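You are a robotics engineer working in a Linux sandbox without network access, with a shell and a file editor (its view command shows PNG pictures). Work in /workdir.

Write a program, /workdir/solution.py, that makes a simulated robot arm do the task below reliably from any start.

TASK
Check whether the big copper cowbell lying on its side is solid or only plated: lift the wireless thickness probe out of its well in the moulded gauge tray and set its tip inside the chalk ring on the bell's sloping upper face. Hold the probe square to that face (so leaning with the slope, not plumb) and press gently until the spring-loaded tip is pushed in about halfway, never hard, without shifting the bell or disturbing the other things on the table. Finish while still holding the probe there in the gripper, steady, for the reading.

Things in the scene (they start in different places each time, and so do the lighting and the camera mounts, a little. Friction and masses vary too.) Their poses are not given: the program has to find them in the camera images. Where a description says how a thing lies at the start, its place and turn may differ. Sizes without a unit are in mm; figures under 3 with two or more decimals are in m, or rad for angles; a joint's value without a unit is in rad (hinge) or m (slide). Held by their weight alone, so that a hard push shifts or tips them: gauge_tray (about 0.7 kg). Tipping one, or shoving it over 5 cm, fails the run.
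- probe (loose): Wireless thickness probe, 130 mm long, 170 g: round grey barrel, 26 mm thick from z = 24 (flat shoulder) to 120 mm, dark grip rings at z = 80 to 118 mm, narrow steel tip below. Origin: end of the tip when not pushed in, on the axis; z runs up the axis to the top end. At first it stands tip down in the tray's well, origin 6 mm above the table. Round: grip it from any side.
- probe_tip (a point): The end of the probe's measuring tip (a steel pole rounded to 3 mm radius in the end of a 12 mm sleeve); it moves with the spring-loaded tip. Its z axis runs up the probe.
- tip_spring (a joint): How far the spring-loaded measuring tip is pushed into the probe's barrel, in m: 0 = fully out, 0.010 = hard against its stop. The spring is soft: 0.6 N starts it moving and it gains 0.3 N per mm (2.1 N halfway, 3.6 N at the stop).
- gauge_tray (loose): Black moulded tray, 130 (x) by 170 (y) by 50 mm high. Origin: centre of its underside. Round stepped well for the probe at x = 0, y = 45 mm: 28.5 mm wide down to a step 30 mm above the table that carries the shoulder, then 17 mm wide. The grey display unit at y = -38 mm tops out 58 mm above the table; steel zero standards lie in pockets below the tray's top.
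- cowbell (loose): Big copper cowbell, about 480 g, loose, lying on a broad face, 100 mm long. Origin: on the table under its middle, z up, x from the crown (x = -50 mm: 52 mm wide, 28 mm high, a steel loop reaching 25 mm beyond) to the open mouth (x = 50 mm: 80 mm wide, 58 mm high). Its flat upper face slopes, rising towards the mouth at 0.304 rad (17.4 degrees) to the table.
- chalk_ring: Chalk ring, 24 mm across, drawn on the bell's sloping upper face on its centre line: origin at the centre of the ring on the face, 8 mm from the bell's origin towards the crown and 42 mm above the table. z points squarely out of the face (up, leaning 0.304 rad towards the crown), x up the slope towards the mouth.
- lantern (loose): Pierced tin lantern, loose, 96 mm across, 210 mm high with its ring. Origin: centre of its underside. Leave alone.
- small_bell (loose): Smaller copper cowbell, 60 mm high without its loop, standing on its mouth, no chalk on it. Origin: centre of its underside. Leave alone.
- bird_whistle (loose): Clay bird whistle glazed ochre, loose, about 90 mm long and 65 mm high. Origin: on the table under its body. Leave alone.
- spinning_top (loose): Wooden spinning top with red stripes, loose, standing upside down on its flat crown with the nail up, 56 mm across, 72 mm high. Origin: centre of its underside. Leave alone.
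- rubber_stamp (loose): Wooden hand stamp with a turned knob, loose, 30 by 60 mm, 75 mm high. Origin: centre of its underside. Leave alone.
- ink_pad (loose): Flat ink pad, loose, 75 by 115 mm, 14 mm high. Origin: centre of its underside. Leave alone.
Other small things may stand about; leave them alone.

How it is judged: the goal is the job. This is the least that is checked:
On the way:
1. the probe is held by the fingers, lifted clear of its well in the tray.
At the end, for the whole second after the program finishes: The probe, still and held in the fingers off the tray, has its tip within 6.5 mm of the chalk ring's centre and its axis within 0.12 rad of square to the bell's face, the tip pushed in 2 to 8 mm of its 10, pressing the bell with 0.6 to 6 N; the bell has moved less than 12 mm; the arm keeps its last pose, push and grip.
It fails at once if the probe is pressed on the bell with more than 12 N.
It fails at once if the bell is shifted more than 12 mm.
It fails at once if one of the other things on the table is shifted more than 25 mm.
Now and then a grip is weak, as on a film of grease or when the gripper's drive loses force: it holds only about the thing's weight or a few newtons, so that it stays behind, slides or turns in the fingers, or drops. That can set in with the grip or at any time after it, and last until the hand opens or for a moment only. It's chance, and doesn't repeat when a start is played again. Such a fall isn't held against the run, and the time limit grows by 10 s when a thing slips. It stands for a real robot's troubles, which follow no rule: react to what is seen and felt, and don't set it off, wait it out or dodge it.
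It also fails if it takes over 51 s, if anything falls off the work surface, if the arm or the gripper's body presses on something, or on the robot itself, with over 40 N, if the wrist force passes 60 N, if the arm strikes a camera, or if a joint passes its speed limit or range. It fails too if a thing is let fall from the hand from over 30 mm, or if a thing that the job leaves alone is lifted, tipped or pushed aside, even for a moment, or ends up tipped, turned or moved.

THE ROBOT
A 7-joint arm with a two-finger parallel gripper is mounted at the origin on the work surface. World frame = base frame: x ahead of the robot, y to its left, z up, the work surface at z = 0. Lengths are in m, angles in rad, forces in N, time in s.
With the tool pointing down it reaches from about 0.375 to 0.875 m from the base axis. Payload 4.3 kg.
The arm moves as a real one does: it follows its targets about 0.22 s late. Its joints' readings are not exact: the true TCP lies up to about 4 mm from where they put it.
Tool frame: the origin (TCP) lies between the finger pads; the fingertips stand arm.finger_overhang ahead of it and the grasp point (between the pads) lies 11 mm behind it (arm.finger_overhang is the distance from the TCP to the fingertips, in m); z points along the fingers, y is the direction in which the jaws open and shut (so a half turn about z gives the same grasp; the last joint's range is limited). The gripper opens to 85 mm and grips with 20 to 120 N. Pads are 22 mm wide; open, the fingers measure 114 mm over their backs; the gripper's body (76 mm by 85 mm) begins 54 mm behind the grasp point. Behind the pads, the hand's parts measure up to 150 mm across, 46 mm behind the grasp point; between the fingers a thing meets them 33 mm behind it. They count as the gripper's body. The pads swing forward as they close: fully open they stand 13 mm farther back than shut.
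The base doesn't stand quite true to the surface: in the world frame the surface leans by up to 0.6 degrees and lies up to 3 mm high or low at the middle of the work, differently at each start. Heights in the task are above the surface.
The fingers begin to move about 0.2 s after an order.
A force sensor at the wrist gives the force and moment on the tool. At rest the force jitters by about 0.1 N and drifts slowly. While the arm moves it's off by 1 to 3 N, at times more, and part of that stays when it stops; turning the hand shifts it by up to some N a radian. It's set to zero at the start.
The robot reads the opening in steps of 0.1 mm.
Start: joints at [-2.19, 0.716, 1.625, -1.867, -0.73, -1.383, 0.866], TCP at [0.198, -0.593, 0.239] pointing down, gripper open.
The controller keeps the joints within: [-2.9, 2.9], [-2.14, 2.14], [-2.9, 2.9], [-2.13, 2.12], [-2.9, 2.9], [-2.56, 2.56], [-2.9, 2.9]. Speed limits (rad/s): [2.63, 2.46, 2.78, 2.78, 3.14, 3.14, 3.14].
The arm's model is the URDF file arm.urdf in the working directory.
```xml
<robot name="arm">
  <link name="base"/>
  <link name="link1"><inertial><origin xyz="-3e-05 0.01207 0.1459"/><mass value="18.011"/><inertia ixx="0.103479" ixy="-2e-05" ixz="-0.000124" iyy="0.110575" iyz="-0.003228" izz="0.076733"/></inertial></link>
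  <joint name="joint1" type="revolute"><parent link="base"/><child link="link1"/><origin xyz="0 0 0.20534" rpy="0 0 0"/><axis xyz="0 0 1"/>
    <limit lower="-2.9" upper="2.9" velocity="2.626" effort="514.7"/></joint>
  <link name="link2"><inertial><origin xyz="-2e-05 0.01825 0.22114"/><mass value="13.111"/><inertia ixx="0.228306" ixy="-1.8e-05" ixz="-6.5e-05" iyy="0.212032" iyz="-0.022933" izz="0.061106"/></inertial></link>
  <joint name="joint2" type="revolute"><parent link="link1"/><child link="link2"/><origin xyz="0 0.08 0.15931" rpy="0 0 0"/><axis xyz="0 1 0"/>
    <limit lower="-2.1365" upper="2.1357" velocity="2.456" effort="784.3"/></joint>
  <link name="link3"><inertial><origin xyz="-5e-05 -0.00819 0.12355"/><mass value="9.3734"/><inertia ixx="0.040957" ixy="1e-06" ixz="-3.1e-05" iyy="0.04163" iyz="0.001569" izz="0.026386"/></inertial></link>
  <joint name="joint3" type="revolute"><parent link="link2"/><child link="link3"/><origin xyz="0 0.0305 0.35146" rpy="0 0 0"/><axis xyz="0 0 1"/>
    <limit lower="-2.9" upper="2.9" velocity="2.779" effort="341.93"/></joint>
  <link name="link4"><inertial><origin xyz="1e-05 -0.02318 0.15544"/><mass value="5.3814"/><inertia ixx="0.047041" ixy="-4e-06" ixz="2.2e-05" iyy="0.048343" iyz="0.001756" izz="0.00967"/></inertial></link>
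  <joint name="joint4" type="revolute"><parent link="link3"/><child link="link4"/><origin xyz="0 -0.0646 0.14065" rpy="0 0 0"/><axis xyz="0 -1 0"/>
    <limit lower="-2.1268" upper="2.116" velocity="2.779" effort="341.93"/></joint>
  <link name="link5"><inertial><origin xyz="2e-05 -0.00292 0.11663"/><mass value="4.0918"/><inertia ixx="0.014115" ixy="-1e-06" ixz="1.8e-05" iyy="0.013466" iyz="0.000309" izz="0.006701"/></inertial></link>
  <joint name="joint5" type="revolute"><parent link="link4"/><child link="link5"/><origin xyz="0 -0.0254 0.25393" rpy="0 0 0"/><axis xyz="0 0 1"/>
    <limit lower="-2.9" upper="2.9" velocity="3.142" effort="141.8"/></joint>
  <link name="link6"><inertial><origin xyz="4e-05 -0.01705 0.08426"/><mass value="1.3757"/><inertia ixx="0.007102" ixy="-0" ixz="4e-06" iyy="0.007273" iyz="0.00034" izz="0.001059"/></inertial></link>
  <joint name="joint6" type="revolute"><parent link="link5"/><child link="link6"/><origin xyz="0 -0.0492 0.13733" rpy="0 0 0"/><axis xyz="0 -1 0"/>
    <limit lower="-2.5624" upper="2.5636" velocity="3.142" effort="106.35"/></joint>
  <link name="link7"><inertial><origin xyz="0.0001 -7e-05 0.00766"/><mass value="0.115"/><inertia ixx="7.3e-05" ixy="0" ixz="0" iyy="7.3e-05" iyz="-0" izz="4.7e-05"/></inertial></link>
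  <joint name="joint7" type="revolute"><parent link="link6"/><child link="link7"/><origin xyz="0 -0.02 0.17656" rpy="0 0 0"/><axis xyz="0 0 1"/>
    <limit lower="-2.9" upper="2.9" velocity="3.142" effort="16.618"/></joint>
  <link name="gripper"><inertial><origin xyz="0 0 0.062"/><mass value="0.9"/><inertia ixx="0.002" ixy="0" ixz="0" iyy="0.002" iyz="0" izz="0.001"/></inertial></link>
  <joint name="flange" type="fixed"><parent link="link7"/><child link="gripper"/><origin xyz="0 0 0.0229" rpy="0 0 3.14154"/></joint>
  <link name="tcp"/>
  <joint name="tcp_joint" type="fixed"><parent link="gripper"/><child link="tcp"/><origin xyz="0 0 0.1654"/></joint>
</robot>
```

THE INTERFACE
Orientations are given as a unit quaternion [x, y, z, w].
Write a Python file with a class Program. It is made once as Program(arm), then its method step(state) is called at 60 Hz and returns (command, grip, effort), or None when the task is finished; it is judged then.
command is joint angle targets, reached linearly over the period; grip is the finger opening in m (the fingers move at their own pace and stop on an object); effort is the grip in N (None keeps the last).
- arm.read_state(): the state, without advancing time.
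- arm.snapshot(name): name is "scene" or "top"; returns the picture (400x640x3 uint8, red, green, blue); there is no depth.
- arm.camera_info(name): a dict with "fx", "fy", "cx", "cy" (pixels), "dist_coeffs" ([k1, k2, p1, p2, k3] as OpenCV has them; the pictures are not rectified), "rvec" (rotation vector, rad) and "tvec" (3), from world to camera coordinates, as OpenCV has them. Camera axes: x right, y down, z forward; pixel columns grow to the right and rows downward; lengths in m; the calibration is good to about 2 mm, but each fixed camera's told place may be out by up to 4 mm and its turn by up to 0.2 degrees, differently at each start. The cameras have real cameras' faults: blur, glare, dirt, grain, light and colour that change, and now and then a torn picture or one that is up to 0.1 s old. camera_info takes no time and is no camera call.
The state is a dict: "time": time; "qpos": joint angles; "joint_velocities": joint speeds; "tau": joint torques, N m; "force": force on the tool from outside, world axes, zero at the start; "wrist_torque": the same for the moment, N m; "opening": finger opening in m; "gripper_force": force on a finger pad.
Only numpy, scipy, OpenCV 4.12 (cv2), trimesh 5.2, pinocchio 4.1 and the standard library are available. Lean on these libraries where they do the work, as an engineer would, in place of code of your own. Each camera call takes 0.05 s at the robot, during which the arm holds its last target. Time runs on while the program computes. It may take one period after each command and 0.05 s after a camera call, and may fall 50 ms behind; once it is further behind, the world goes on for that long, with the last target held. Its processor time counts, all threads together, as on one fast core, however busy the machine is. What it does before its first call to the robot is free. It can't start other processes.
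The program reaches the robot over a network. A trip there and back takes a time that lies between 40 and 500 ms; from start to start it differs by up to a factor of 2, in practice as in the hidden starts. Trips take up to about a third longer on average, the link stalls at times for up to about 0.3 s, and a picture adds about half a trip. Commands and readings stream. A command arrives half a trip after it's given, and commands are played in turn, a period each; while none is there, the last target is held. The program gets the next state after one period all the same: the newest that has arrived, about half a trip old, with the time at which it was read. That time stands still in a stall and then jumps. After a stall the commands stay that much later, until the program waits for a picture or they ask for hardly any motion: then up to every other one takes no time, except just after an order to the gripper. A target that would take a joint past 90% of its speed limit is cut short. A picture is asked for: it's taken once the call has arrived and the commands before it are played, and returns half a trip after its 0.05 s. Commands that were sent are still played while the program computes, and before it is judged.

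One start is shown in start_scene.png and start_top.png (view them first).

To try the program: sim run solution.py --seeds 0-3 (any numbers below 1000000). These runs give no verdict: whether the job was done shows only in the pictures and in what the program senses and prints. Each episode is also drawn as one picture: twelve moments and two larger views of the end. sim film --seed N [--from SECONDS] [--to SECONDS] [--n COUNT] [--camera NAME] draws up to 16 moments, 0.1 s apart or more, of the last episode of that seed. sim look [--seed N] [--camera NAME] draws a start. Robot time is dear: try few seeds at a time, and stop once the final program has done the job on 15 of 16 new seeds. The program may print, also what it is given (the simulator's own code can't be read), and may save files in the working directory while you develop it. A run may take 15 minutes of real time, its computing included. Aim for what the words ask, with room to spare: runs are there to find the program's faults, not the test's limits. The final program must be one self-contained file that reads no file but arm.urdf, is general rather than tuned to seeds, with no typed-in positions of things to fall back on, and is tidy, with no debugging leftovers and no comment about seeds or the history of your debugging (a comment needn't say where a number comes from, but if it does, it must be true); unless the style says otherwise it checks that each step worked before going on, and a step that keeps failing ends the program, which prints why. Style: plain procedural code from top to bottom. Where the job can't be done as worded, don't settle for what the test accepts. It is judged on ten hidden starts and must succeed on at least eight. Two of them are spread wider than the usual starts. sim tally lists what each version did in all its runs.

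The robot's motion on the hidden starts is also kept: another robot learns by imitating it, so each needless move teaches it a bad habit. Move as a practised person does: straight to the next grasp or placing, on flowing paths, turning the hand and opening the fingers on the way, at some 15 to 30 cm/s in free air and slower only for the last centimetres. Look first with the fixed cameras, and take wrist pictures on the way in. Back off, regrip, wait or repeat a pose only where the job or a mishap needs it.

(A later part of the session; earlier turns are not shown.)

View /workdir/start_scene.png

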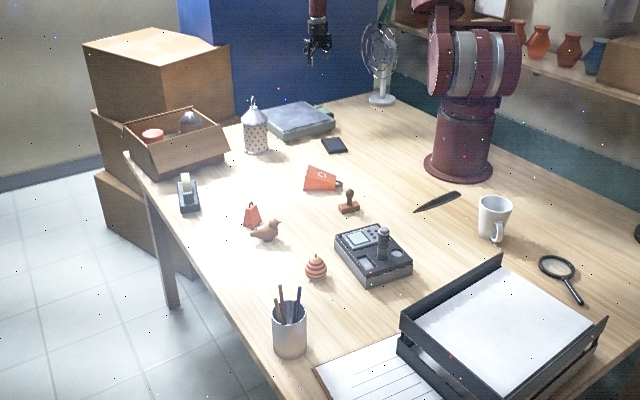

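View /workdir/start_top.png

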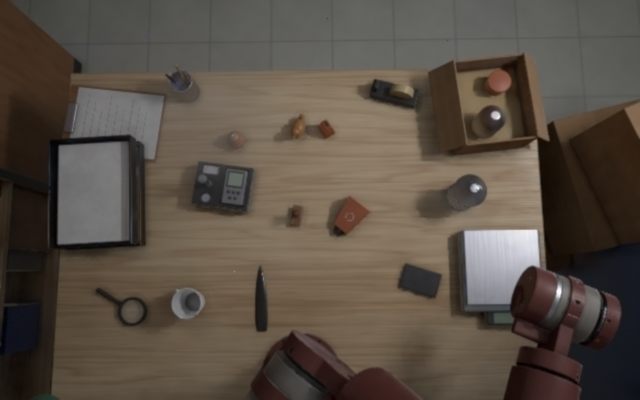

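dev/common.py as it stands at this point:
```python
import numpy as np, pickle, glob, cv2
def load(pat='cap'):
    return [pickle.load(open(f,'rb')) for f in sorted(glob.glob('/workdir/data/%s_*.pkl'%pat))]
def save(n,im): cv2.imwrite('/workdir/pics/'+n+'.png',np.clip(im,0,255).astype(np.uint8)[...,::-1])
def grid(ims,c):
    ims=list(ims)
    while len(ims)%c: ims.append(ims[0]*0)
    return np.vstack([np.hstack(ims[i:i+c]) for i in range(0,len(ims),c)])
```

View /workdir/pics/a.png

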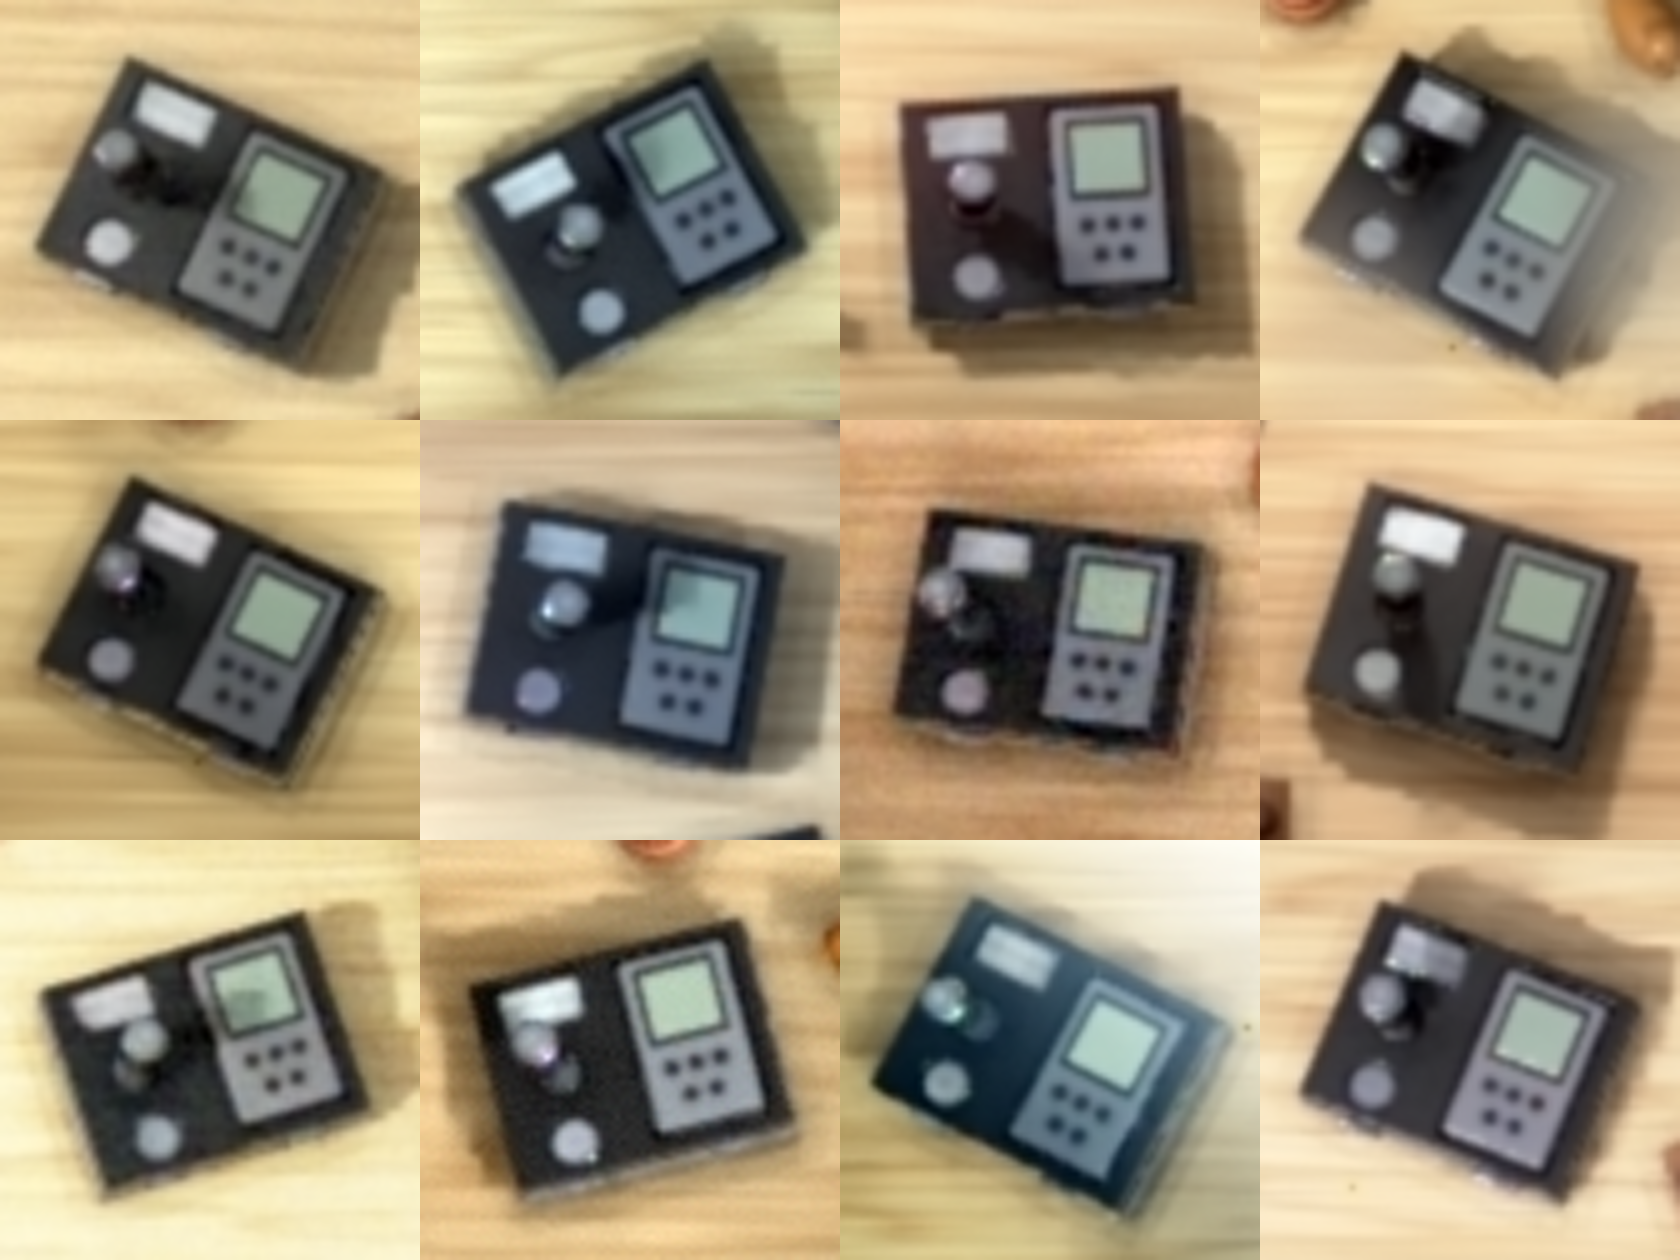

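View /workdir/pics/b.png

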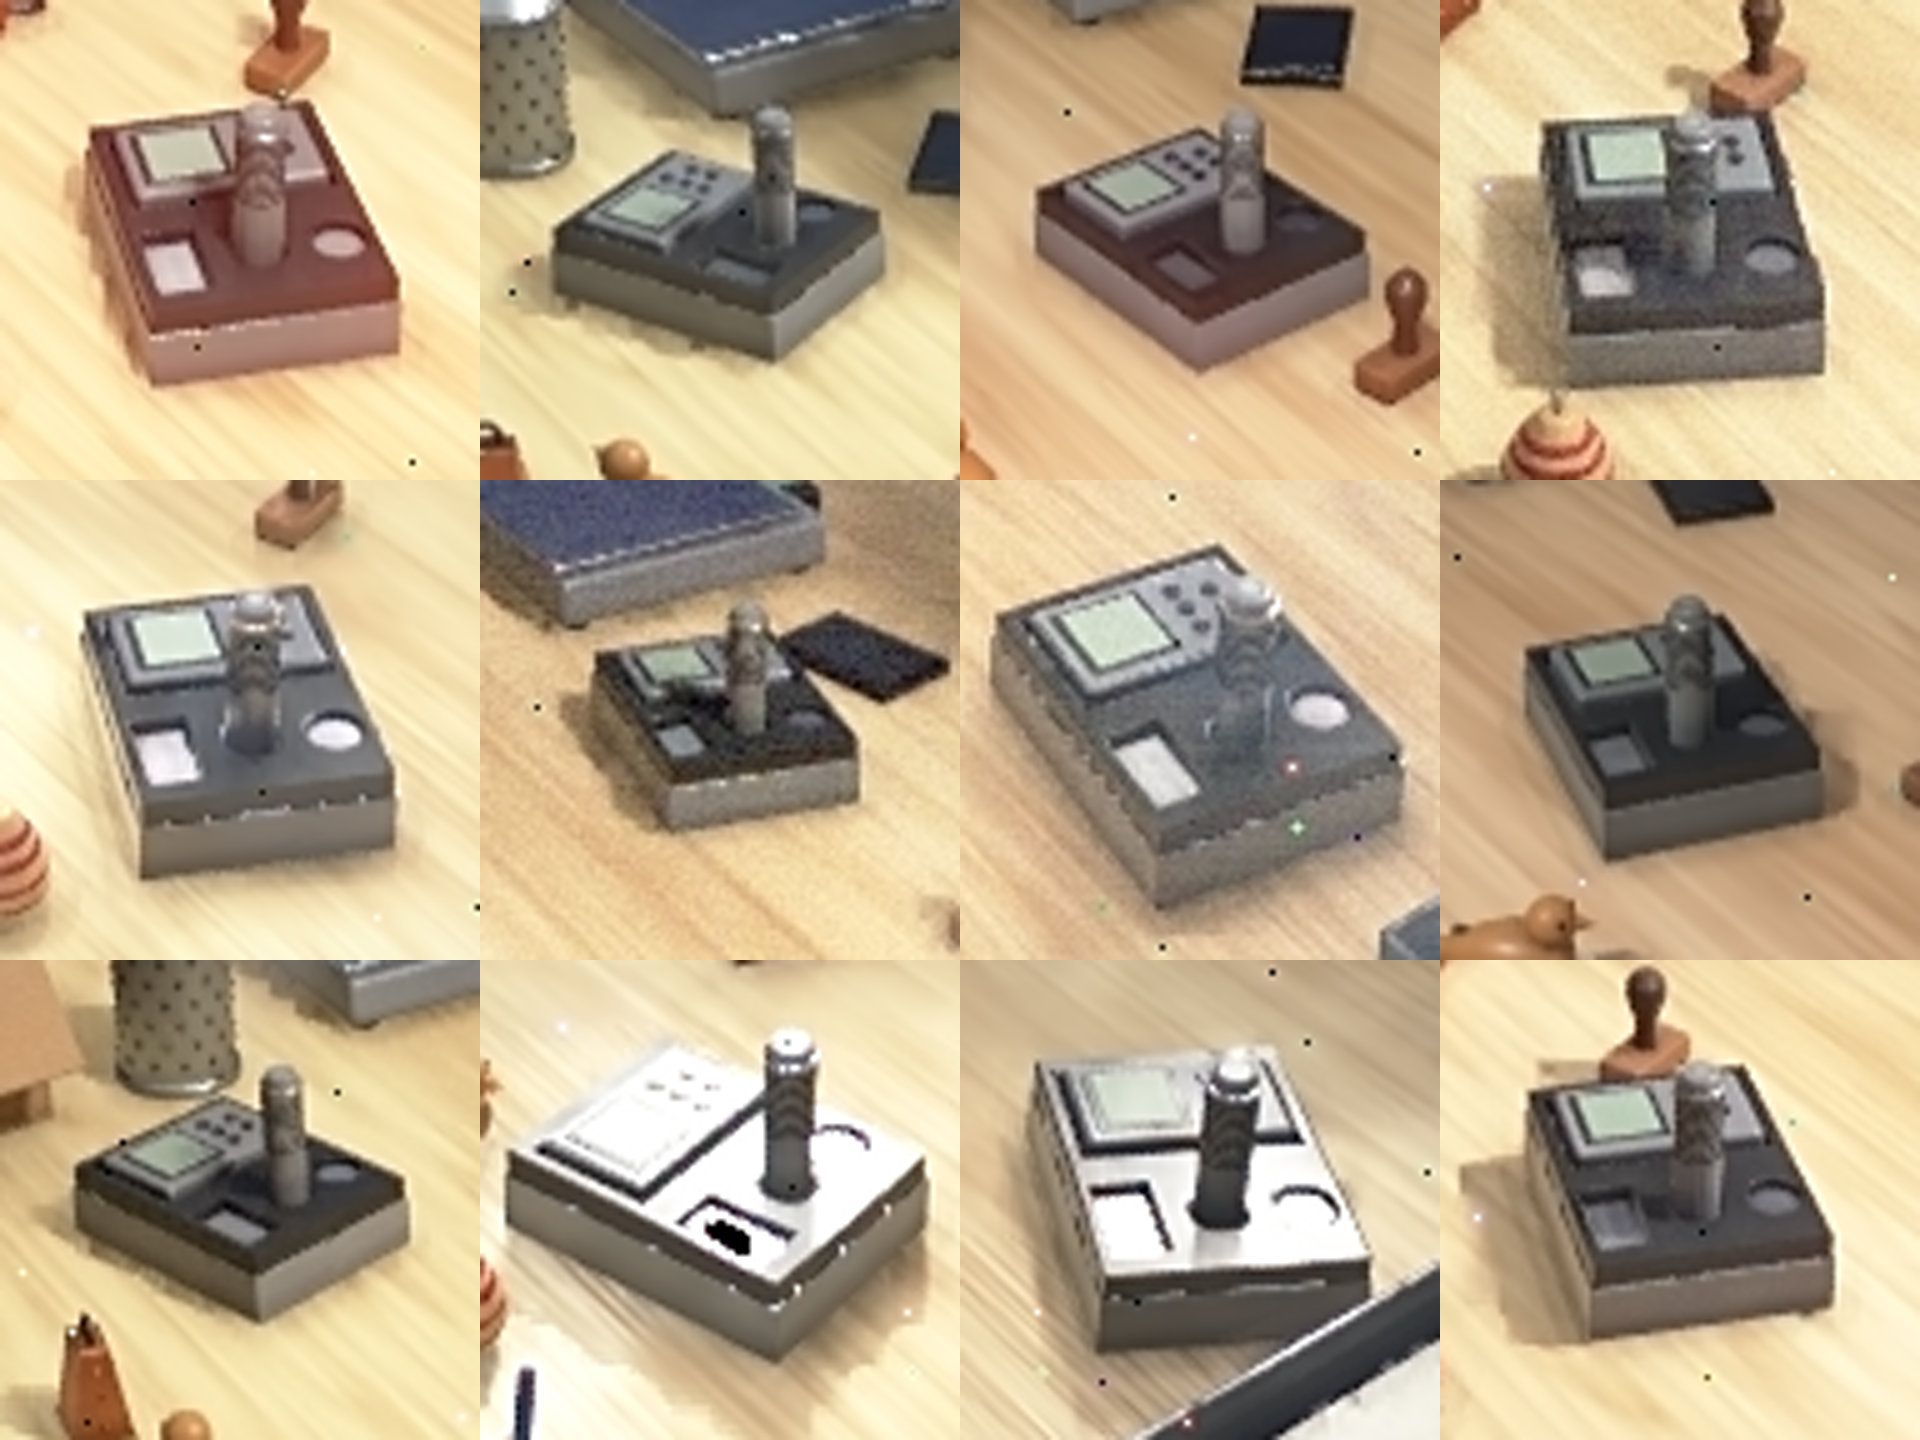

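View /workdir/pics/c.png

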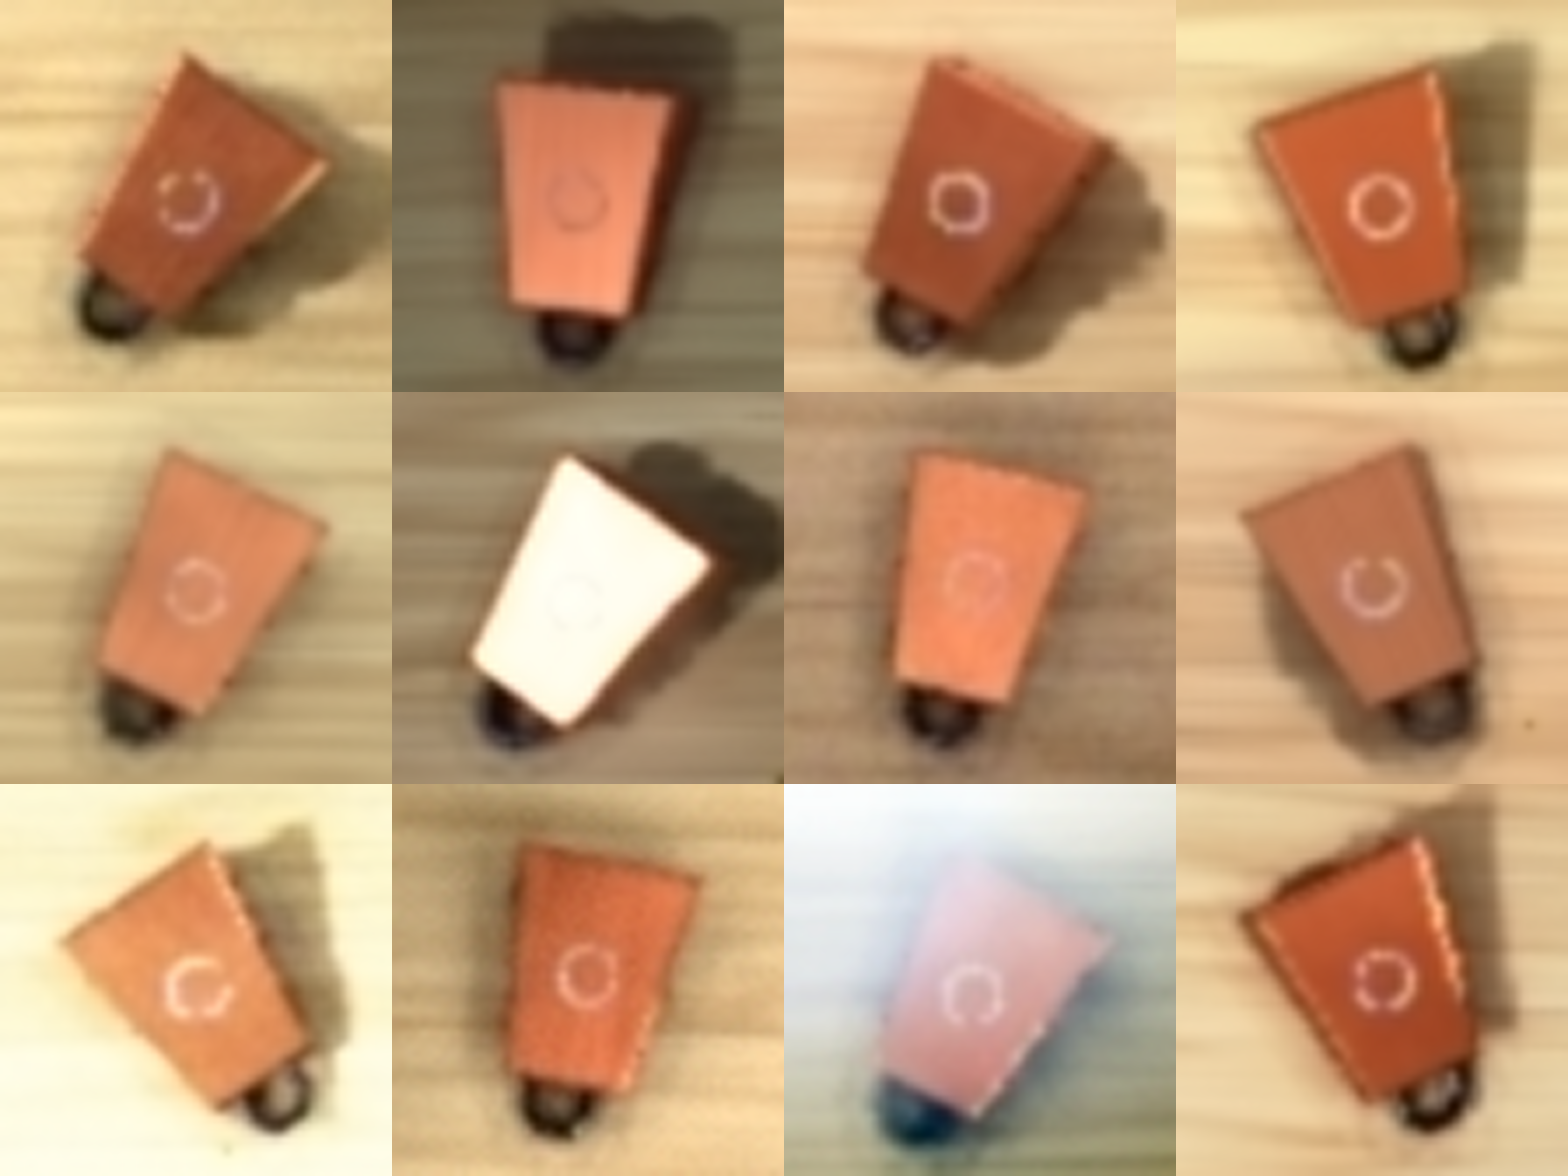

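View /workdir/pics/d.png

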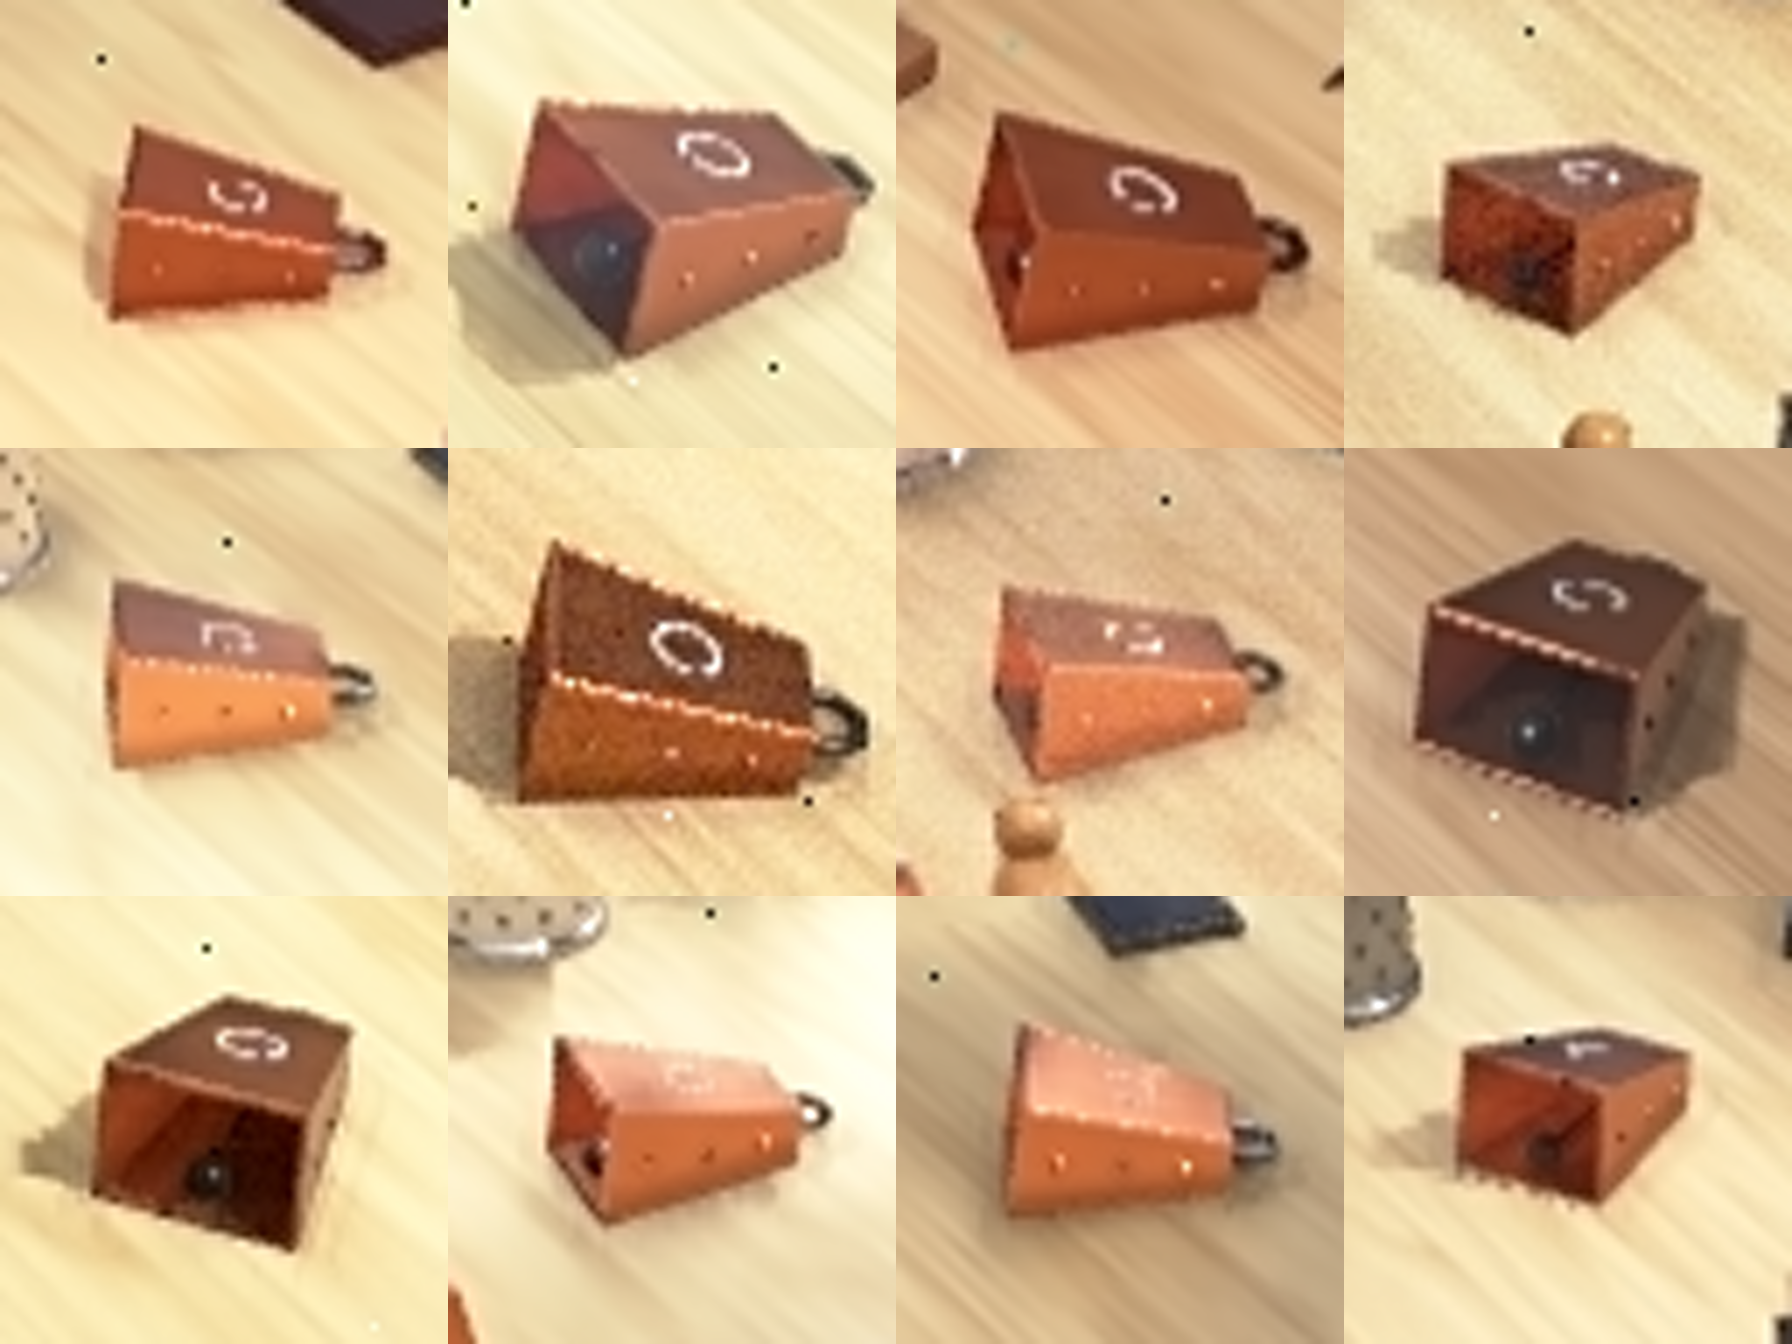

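```bash
cd /workdir/dev; cat > vis.py <<'E'
import cv2, numpy as np
from scipy.spatial.transform import Rotation
MM=1e-3
def rotz(a):
    c,s=np.cos(a),np.sin(a); return np.array([[c,-s,0],[s,c,0],[0,0,1.]])
def make_camera(info):
    R=cv2.Rodrigues(np.asarray(info['rvec'],float))[0]
    return dict(R=R,pos=-R.T@np.asarray(info['tvec'],float),f=np.array([info['fx'],info['fy']]),c=np.array([info['cx'],info['cy']]))
def project(cam,p):
    q=(p-cam['pos'])@cam['R'].T
    return q[...,:2]/q[...,2:]*cam['f']+cam['c']
def box(x,y,sx,sy,*zs):
    return MM*np.array([[x+a*sx/2,y+b*sy/2,z] for z in zs for a,b in((1,1),(-1,1),(-1,-1),(1,-1))])
def disc(x,y,d,*zs,n=12):
    a=np.arange(n)*2*np.pi/n
    return MM*np.array([[x+d/2*np.cos(t),y+d/2*np.sin(t),z] for z in zs for t in a])
def prism(name,v):
    """hull, then the four sides and the top, of 4 lower + 4 upper corners"""
    out=[]
    for i in range(4):
        j=(i+1)%4; out.append((name+str(i),v[[i,j,j+4,i+4]],True))
    return out+[(name+'top',v[4:],True)]
TP=dict(cx=130,cy=170,cz=33,px=128,py=168,dx=110,dy=66,bx=24,bsx=50,bsy=50,sx=42,sy=42,rx=42,ry=45,rsx=24,rsy=46,rz=46,ox=-42,oy=45,od=26,oz=46,b1=-17,b2=-36,bd=9,bs=15,bt=9,capd=22)
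def tray_model(P=TP):
    L=prism('case',box(0,0,P['cx'],P['cy'],0,P['cz']))[:4]
    L+=[('plate side',box(0,0,P['px'],P['py'],P['cz'],50),False),('plate',box(0,0,P['px'],P['py'],50),False)]
    L+=[('bar',box(P['rx'],P['ry'],P['rsx'],P['rsy'],P['rz']),False),('coin',disc(P['ox'],P['oy'],P['od'],P['oz']),False)]
    L+=[('unit side',box(0,-38,P['dx'],P['dy'],50,58),False),('unit',box(0,-38,P['dx'],P['dy'],58),False),
        ('bezel',box(P['bx'],-38,P['bsx'],P['bsy'],58),False),('screen',box(P['bx'],-38,P['sx'],P['sy'],58),False)]
    L+=[('key',disc(x,-38+y,P['bd'],58,n=6),False) for x,y in((P['b1'],-P['bs']),(P['b1'],0),(P['b1'],P['bs']),(P['b2'],-P['bt']),(P['b2'],P['bt']))]
    L+=[('barrel',disc(0,45,26,50,86),False),('rings',disc(0,45,26,86,126),False),('cap',disc(0,45,P['capd'],126,136),False)]
    return L
BP=dict(x0=-50.5,x1=50.5,tx0=-54.7,tx1=41.7,w0=52,w1=80,lx=-60,ld=32,li=14,lz=13,ro=26,ri=20)
SL=0.304
def bell_model(P=BP):
    z=lambda x:42+(x+8)*np.tan(SL)
    a,b=P['w0']/2,P['w1']/2
    v=MM*np.array([[P['x1'],b,0],[P['x0'],a,0],[P['x0'],-a,0],[P['x1'],-b,0],[P['tx1'],b,z(P['tx1'])],[P['tx0'],a,z(P['tx0'])],[P['tx0'],-a,z(P['tx0'])],[P['tx1'],-b,z(P['tx1'])]])
    F=Rotation.from_rotvec([0,-SL,0]).as_matrix(); c=np.array([-8,0,42])*MM
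    L=[('loop',disc(P['lx'],0,P['ld'],P['lz']-2,P['lz']+2),False),('eye',disc(P['lx'],0,P['li'],P['lz']),False)]
    L+=prism('bell',v)
    L+=[('chalk',disc(0,0,P['ro'],0)@F.T+c,False),('belltop',disc(0,0,P['ri'],0)@F.T+c,False)]
    return L
def outside(poly,px):
    h=cv2.convexHull(poly.astype(np.float32))[:,0]
    e=np.roll(h,-1,0)-h
    n=np.stack([e[:,1],-e[:,0]],1)/(np.hypot(*e.T)[:,None]+1e-9)
    return (n@px-(n*h).sum(1)[:,None]).max(0)
def facing(cam,model,R,t):
    eye=R.T@(cam['pos']-t)
    return [(n,v,f) for n,v,f in model if not f or np.cross(v[1]-v[0],v[2]-v[1])@(eye-v[0])>0]
def coverage(cam,parts,R,t,px,blur):
    names={n:i for i,n in enumerate(dict.fromkeys(p[0] for p in parts))}
    cov=np.zeros((len(names),px.shape[1]),np.float32); free=np.ones(px.shape[1],np.float32)
    for n,v,f in parts[::-1]:
        a=0.5-0.5*np.tanh(outside(project(cam,v@R.T+t),px)*np.float32(0.83/blur))
        a=np.minimum(a,free) if f else a*free
        cov[names[n]]+=a; free-=a
    return cov,free
def fit_view(cam,img,model,place,p,steps,iters=8,margin=4,blur=1.0,back=None,dbg=None):
    p=np.append(p,blur); steps=np.append(steps,0.05)
    w=None
    for it in range(iters):
        if it in(0,iters//2):
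            R,t=place(p[:-1]); parts=facing(cam,model,R,t)
            uv=[project(cam,v@R.T+t) for _,v,_ in parts]
            mask=np.zeros(img.shape[:2],np.uint8)
            for q in uv: cv2.fillConvexPoly(mask,cv2.convexHull(np.round(q).astype(np.int32)),1)
            mask=cv2.dilate(mask,cv2.getStructuringElement(cv2.MORPH_ELLIPSE,(2*margin+1,)*2))
            r,c=np.nonzero(mask); px=np.array([c,r],np.float32); y=img[r,c].astype(float)
            d=(px.T-px.mean(1))/px.std(1)
            ang=np.arctan2(d[:,1],d[:,0])*(16/2/np.pi)
            sect=np.maximum(0,1-abs((ang-np.arange(16)[:,None]+8)%16-8))
            w=np.ones(len(r))
        cov,free=coverage(cam,parts,*place(p[:-1]),px,p[-1])
        B=np.vstack([cov,sect*free,d.T*(1-free)])
        for _ in range(2):
            Bw=B*w; G=np.linalg.inv(Bw@B.T+1e-3*np.eye(len(B)))@Bw
            col=G@y; res=y-B.T@col; e2=(res**2).sum(1); s2=np.median(e2)+1.0
            w=1/(1+e2/(6*s2))
        J=[]
        for k in range(len(p)):
            q=p.copy(); q[k]+=steps[k]
            c2,f2=coverage(cam,parts,*place(q[:-1]),px,q[-1])
            dy=(np.vstack([c2,sect*f2,d.T*(1-f2)])-B).T@col
            J.append((dy-B.T@(G@dy)).ravel())
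        J=np.array(J); Jw=J*np.repeat(w,3); H=Jw@J.T+1e-6*np.eye(len(p))
        dp=np.clip(np.linalg.solve(H,Jw@res.ravel())*1.3,-12,12)
        p=p+dp*steps; p[-1]=np.clip(p[-1],0.5,2.0)
    C=np.linalg.inv(H)*s2*np.outer(steps,steps)
    Bb=np.vstack([sect,d.T,]); r0=y-Bb.T@np.linalg.lstsq(Bb.T,y,rcond=None)[0]
    out=dict(p=p[:-1],blur=p[-1],cov=C[:-1,:-1],q=1-e2.sum()/(r0**2).sum(),cost=np.log(1+e2/(6*s2)).mean()+0.5*np.log(s2),s=s2**.5,col=dict(zip(dict.fromkeys(q[0] for q in parts),col)))
    if dbg is not None:
        o=img.copy().astype(float); o[r,c]=B.T@col; dbg.append(o)
    return out
def on_table(p): return rotz(p[2]),np.array([p[0],p[1],0.])
# coarse
CELL=0.004; X0,Y0,NX,NY=0.2,-0.64,190,320; ZP=0.046
def plan_view(cam,img,z=ZP):
    g=np.stack(np.broadcast_arrays(X0+CELL*np.arange(NX)[:,None],Y0+CELL*np.arange(NY),z),-1)
    uv=project(cam,g).astype(np.float32)
    return cv2.remap(img,uv,None,cv2.INTER_LINEAR,borderMode=cv2.BORDER_REPLICATE)
def edge_field(cam,img):
    v=plan_view(cam,cv2.GaussianBlur(np.log(img+8),(0,0),0.7))
    gx=cv2.Sobel(v,-1,0,1); gy=cv2.Sobel(v,-1,1,0)
    f=np.dstack([(gx*gx-gy*gy).sum(2),2*(gx*gy).sum(2)]); m=(gx*gx+gy*gy).sum(2)
    floor=cv2.GaussianBlur(np.sqrt(m),(0,0),10)**2
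    return cv2.GaussianBlur(f/(m+floor+1e-4)[...,None],(0,0),0.8)
def edge_template(cam,outlines,yaw,half):
    ray=np.array([X0+CELL*NX/2,Y0+CELL*NY/2,ZP])-cam['pos']
    T=np.zeros((2*half+1,2*half+1,2),np.float32); tot=0
    for v in outlines:
        v=v@rotz(yaw).T; v=(v-np.outer((v[:,2]-ZP)/ray[2],ray))[:,:2]/CELL+half
        for a,b in zip(v,np.roll(v,-1,0)):
            L=np.hypot(*(b-a)); n=int(L)+1; th=2*np.arctan2(b[0]-a[0],a[1]-b[1])
            ij=np.round(a+np.outer((np.arange(n)+.5)/n,b-a)).astype(int)
            np.add.at(T,(ij[:,0],ij[:,1]),np.array([np.cos(th),np.sin(th)])*L/n); tot+=L
    return T/tot
def search(cams,fields,outlines,half,n=3):
    yaws=np.arange(48)*np.pi/24; S=[]
    for yaw in yaws:
        s=0
        for k in cams:
            m=cv2.matchTemplate(fields[k],edge_template(cams[k],outlines,yaw,half),cv2.TM_CCORR)
            s=s+(cv2.dilate(m,np.ones((3,3))) if k=='scene' else m)
        S.append(s)
    S=np.array(S); out=[]
    for _ in range(n):
        a,i,j=np.unravel_index(S.argmax(),S.shape)
        out.append((np.array([X0+(i+half)*CELL,Y0+(j+half)*CELL,yaws[a]]),S[a,i,j]))
        S[np.arange(a-3,a+4)%48,max(i-6,0):i+7,max(j-6,0):j+7]=-9
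    return out
E
cat > t1.py <<'E'
from common import *; from vis import *; import time
cv2.setNumThreads(1)
D=load(); ims={}; res=[]
for d in D:
    cams={k:make_camera(d['info'][k]) for k in('top','scene')}
    img={k:np.median(d['img'][k],0).astype(np.float32) for k in cams}
    t=time.time();F={k:edge_field(cams[k],img[k]) for k in cams}; r={}
    for nm,M,ol,half in(('tray',tray_model(),('plate','unit','screen','bar','coin'),32),('bell',bell_model(),('belltop',),26)):
        c=search(cams,F,[v for n,v,f in M if n in ol],half); t1=time.time()
        print(nm,[(p.round(2).tolist(),round(float(s),2)) for p,s in c])
        for k in cams:
            dbg=[];f=fit_view(cams[k],img[k],M,on_table,c[0][0],[3e-4,3e-4,.005],dbg=dbg); r[nm,k]=f
            print('   ',k,(f['p']*[1e3,1e3,57.3]).round(1),(np.sqrt(np.diag(f['cov']))*[1e3,1e3,57.3]).round(2),'blur %.2f q %.2f s %.1f'%(f['blur'],f['q'],f['s']))
            u,v=project(cams[k],np.array([*f['p'][:2],.04])).astype(int);h=48 if nm=='tray' else 32
            ims.setdefault((nm,k),[]).append(cv2.resize(np.hstack([x[v-h:v+h,u-h:u+h] for x in(img[k],dbg[0])]),(600,300),interpolation=cv2.INTER_CUBIC))
        print('   t',t1-t,time.time()-t1);t=time.time()
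    res.append(r)
pickle.dump(res,open('fits.pkl','wb'))
for (k,v),n in zip(ims.items(),'abcd'): save(n,grid(v,3))
E
OMP_NUM_THREADS=1 python t1.py
```

```text
Traceback (most recent call last):
  File "/workdir/dev/t1.py", line 9, in <module>
    c=search(cams,F,[v for n,v,f in M if n in ol],half); t1=time.time()
  File "/workdir/dev/vis.py", line 124, in search
    m=cv2.matchTemplate(fields[k],edge_template(cams[k],outlines,yaw,half),cv2.TM_CCORR)
cv2.error: OpenCV(4.12.0) /io/opencv/modules/imgproc/src/templmatch.cpp:1168: error: (-215:Assertion failed) (depth == CV_8U || depth == CV_32F) && type == _templ.type() && _img.dims() <= 2 in function 'matchTemplate'
```

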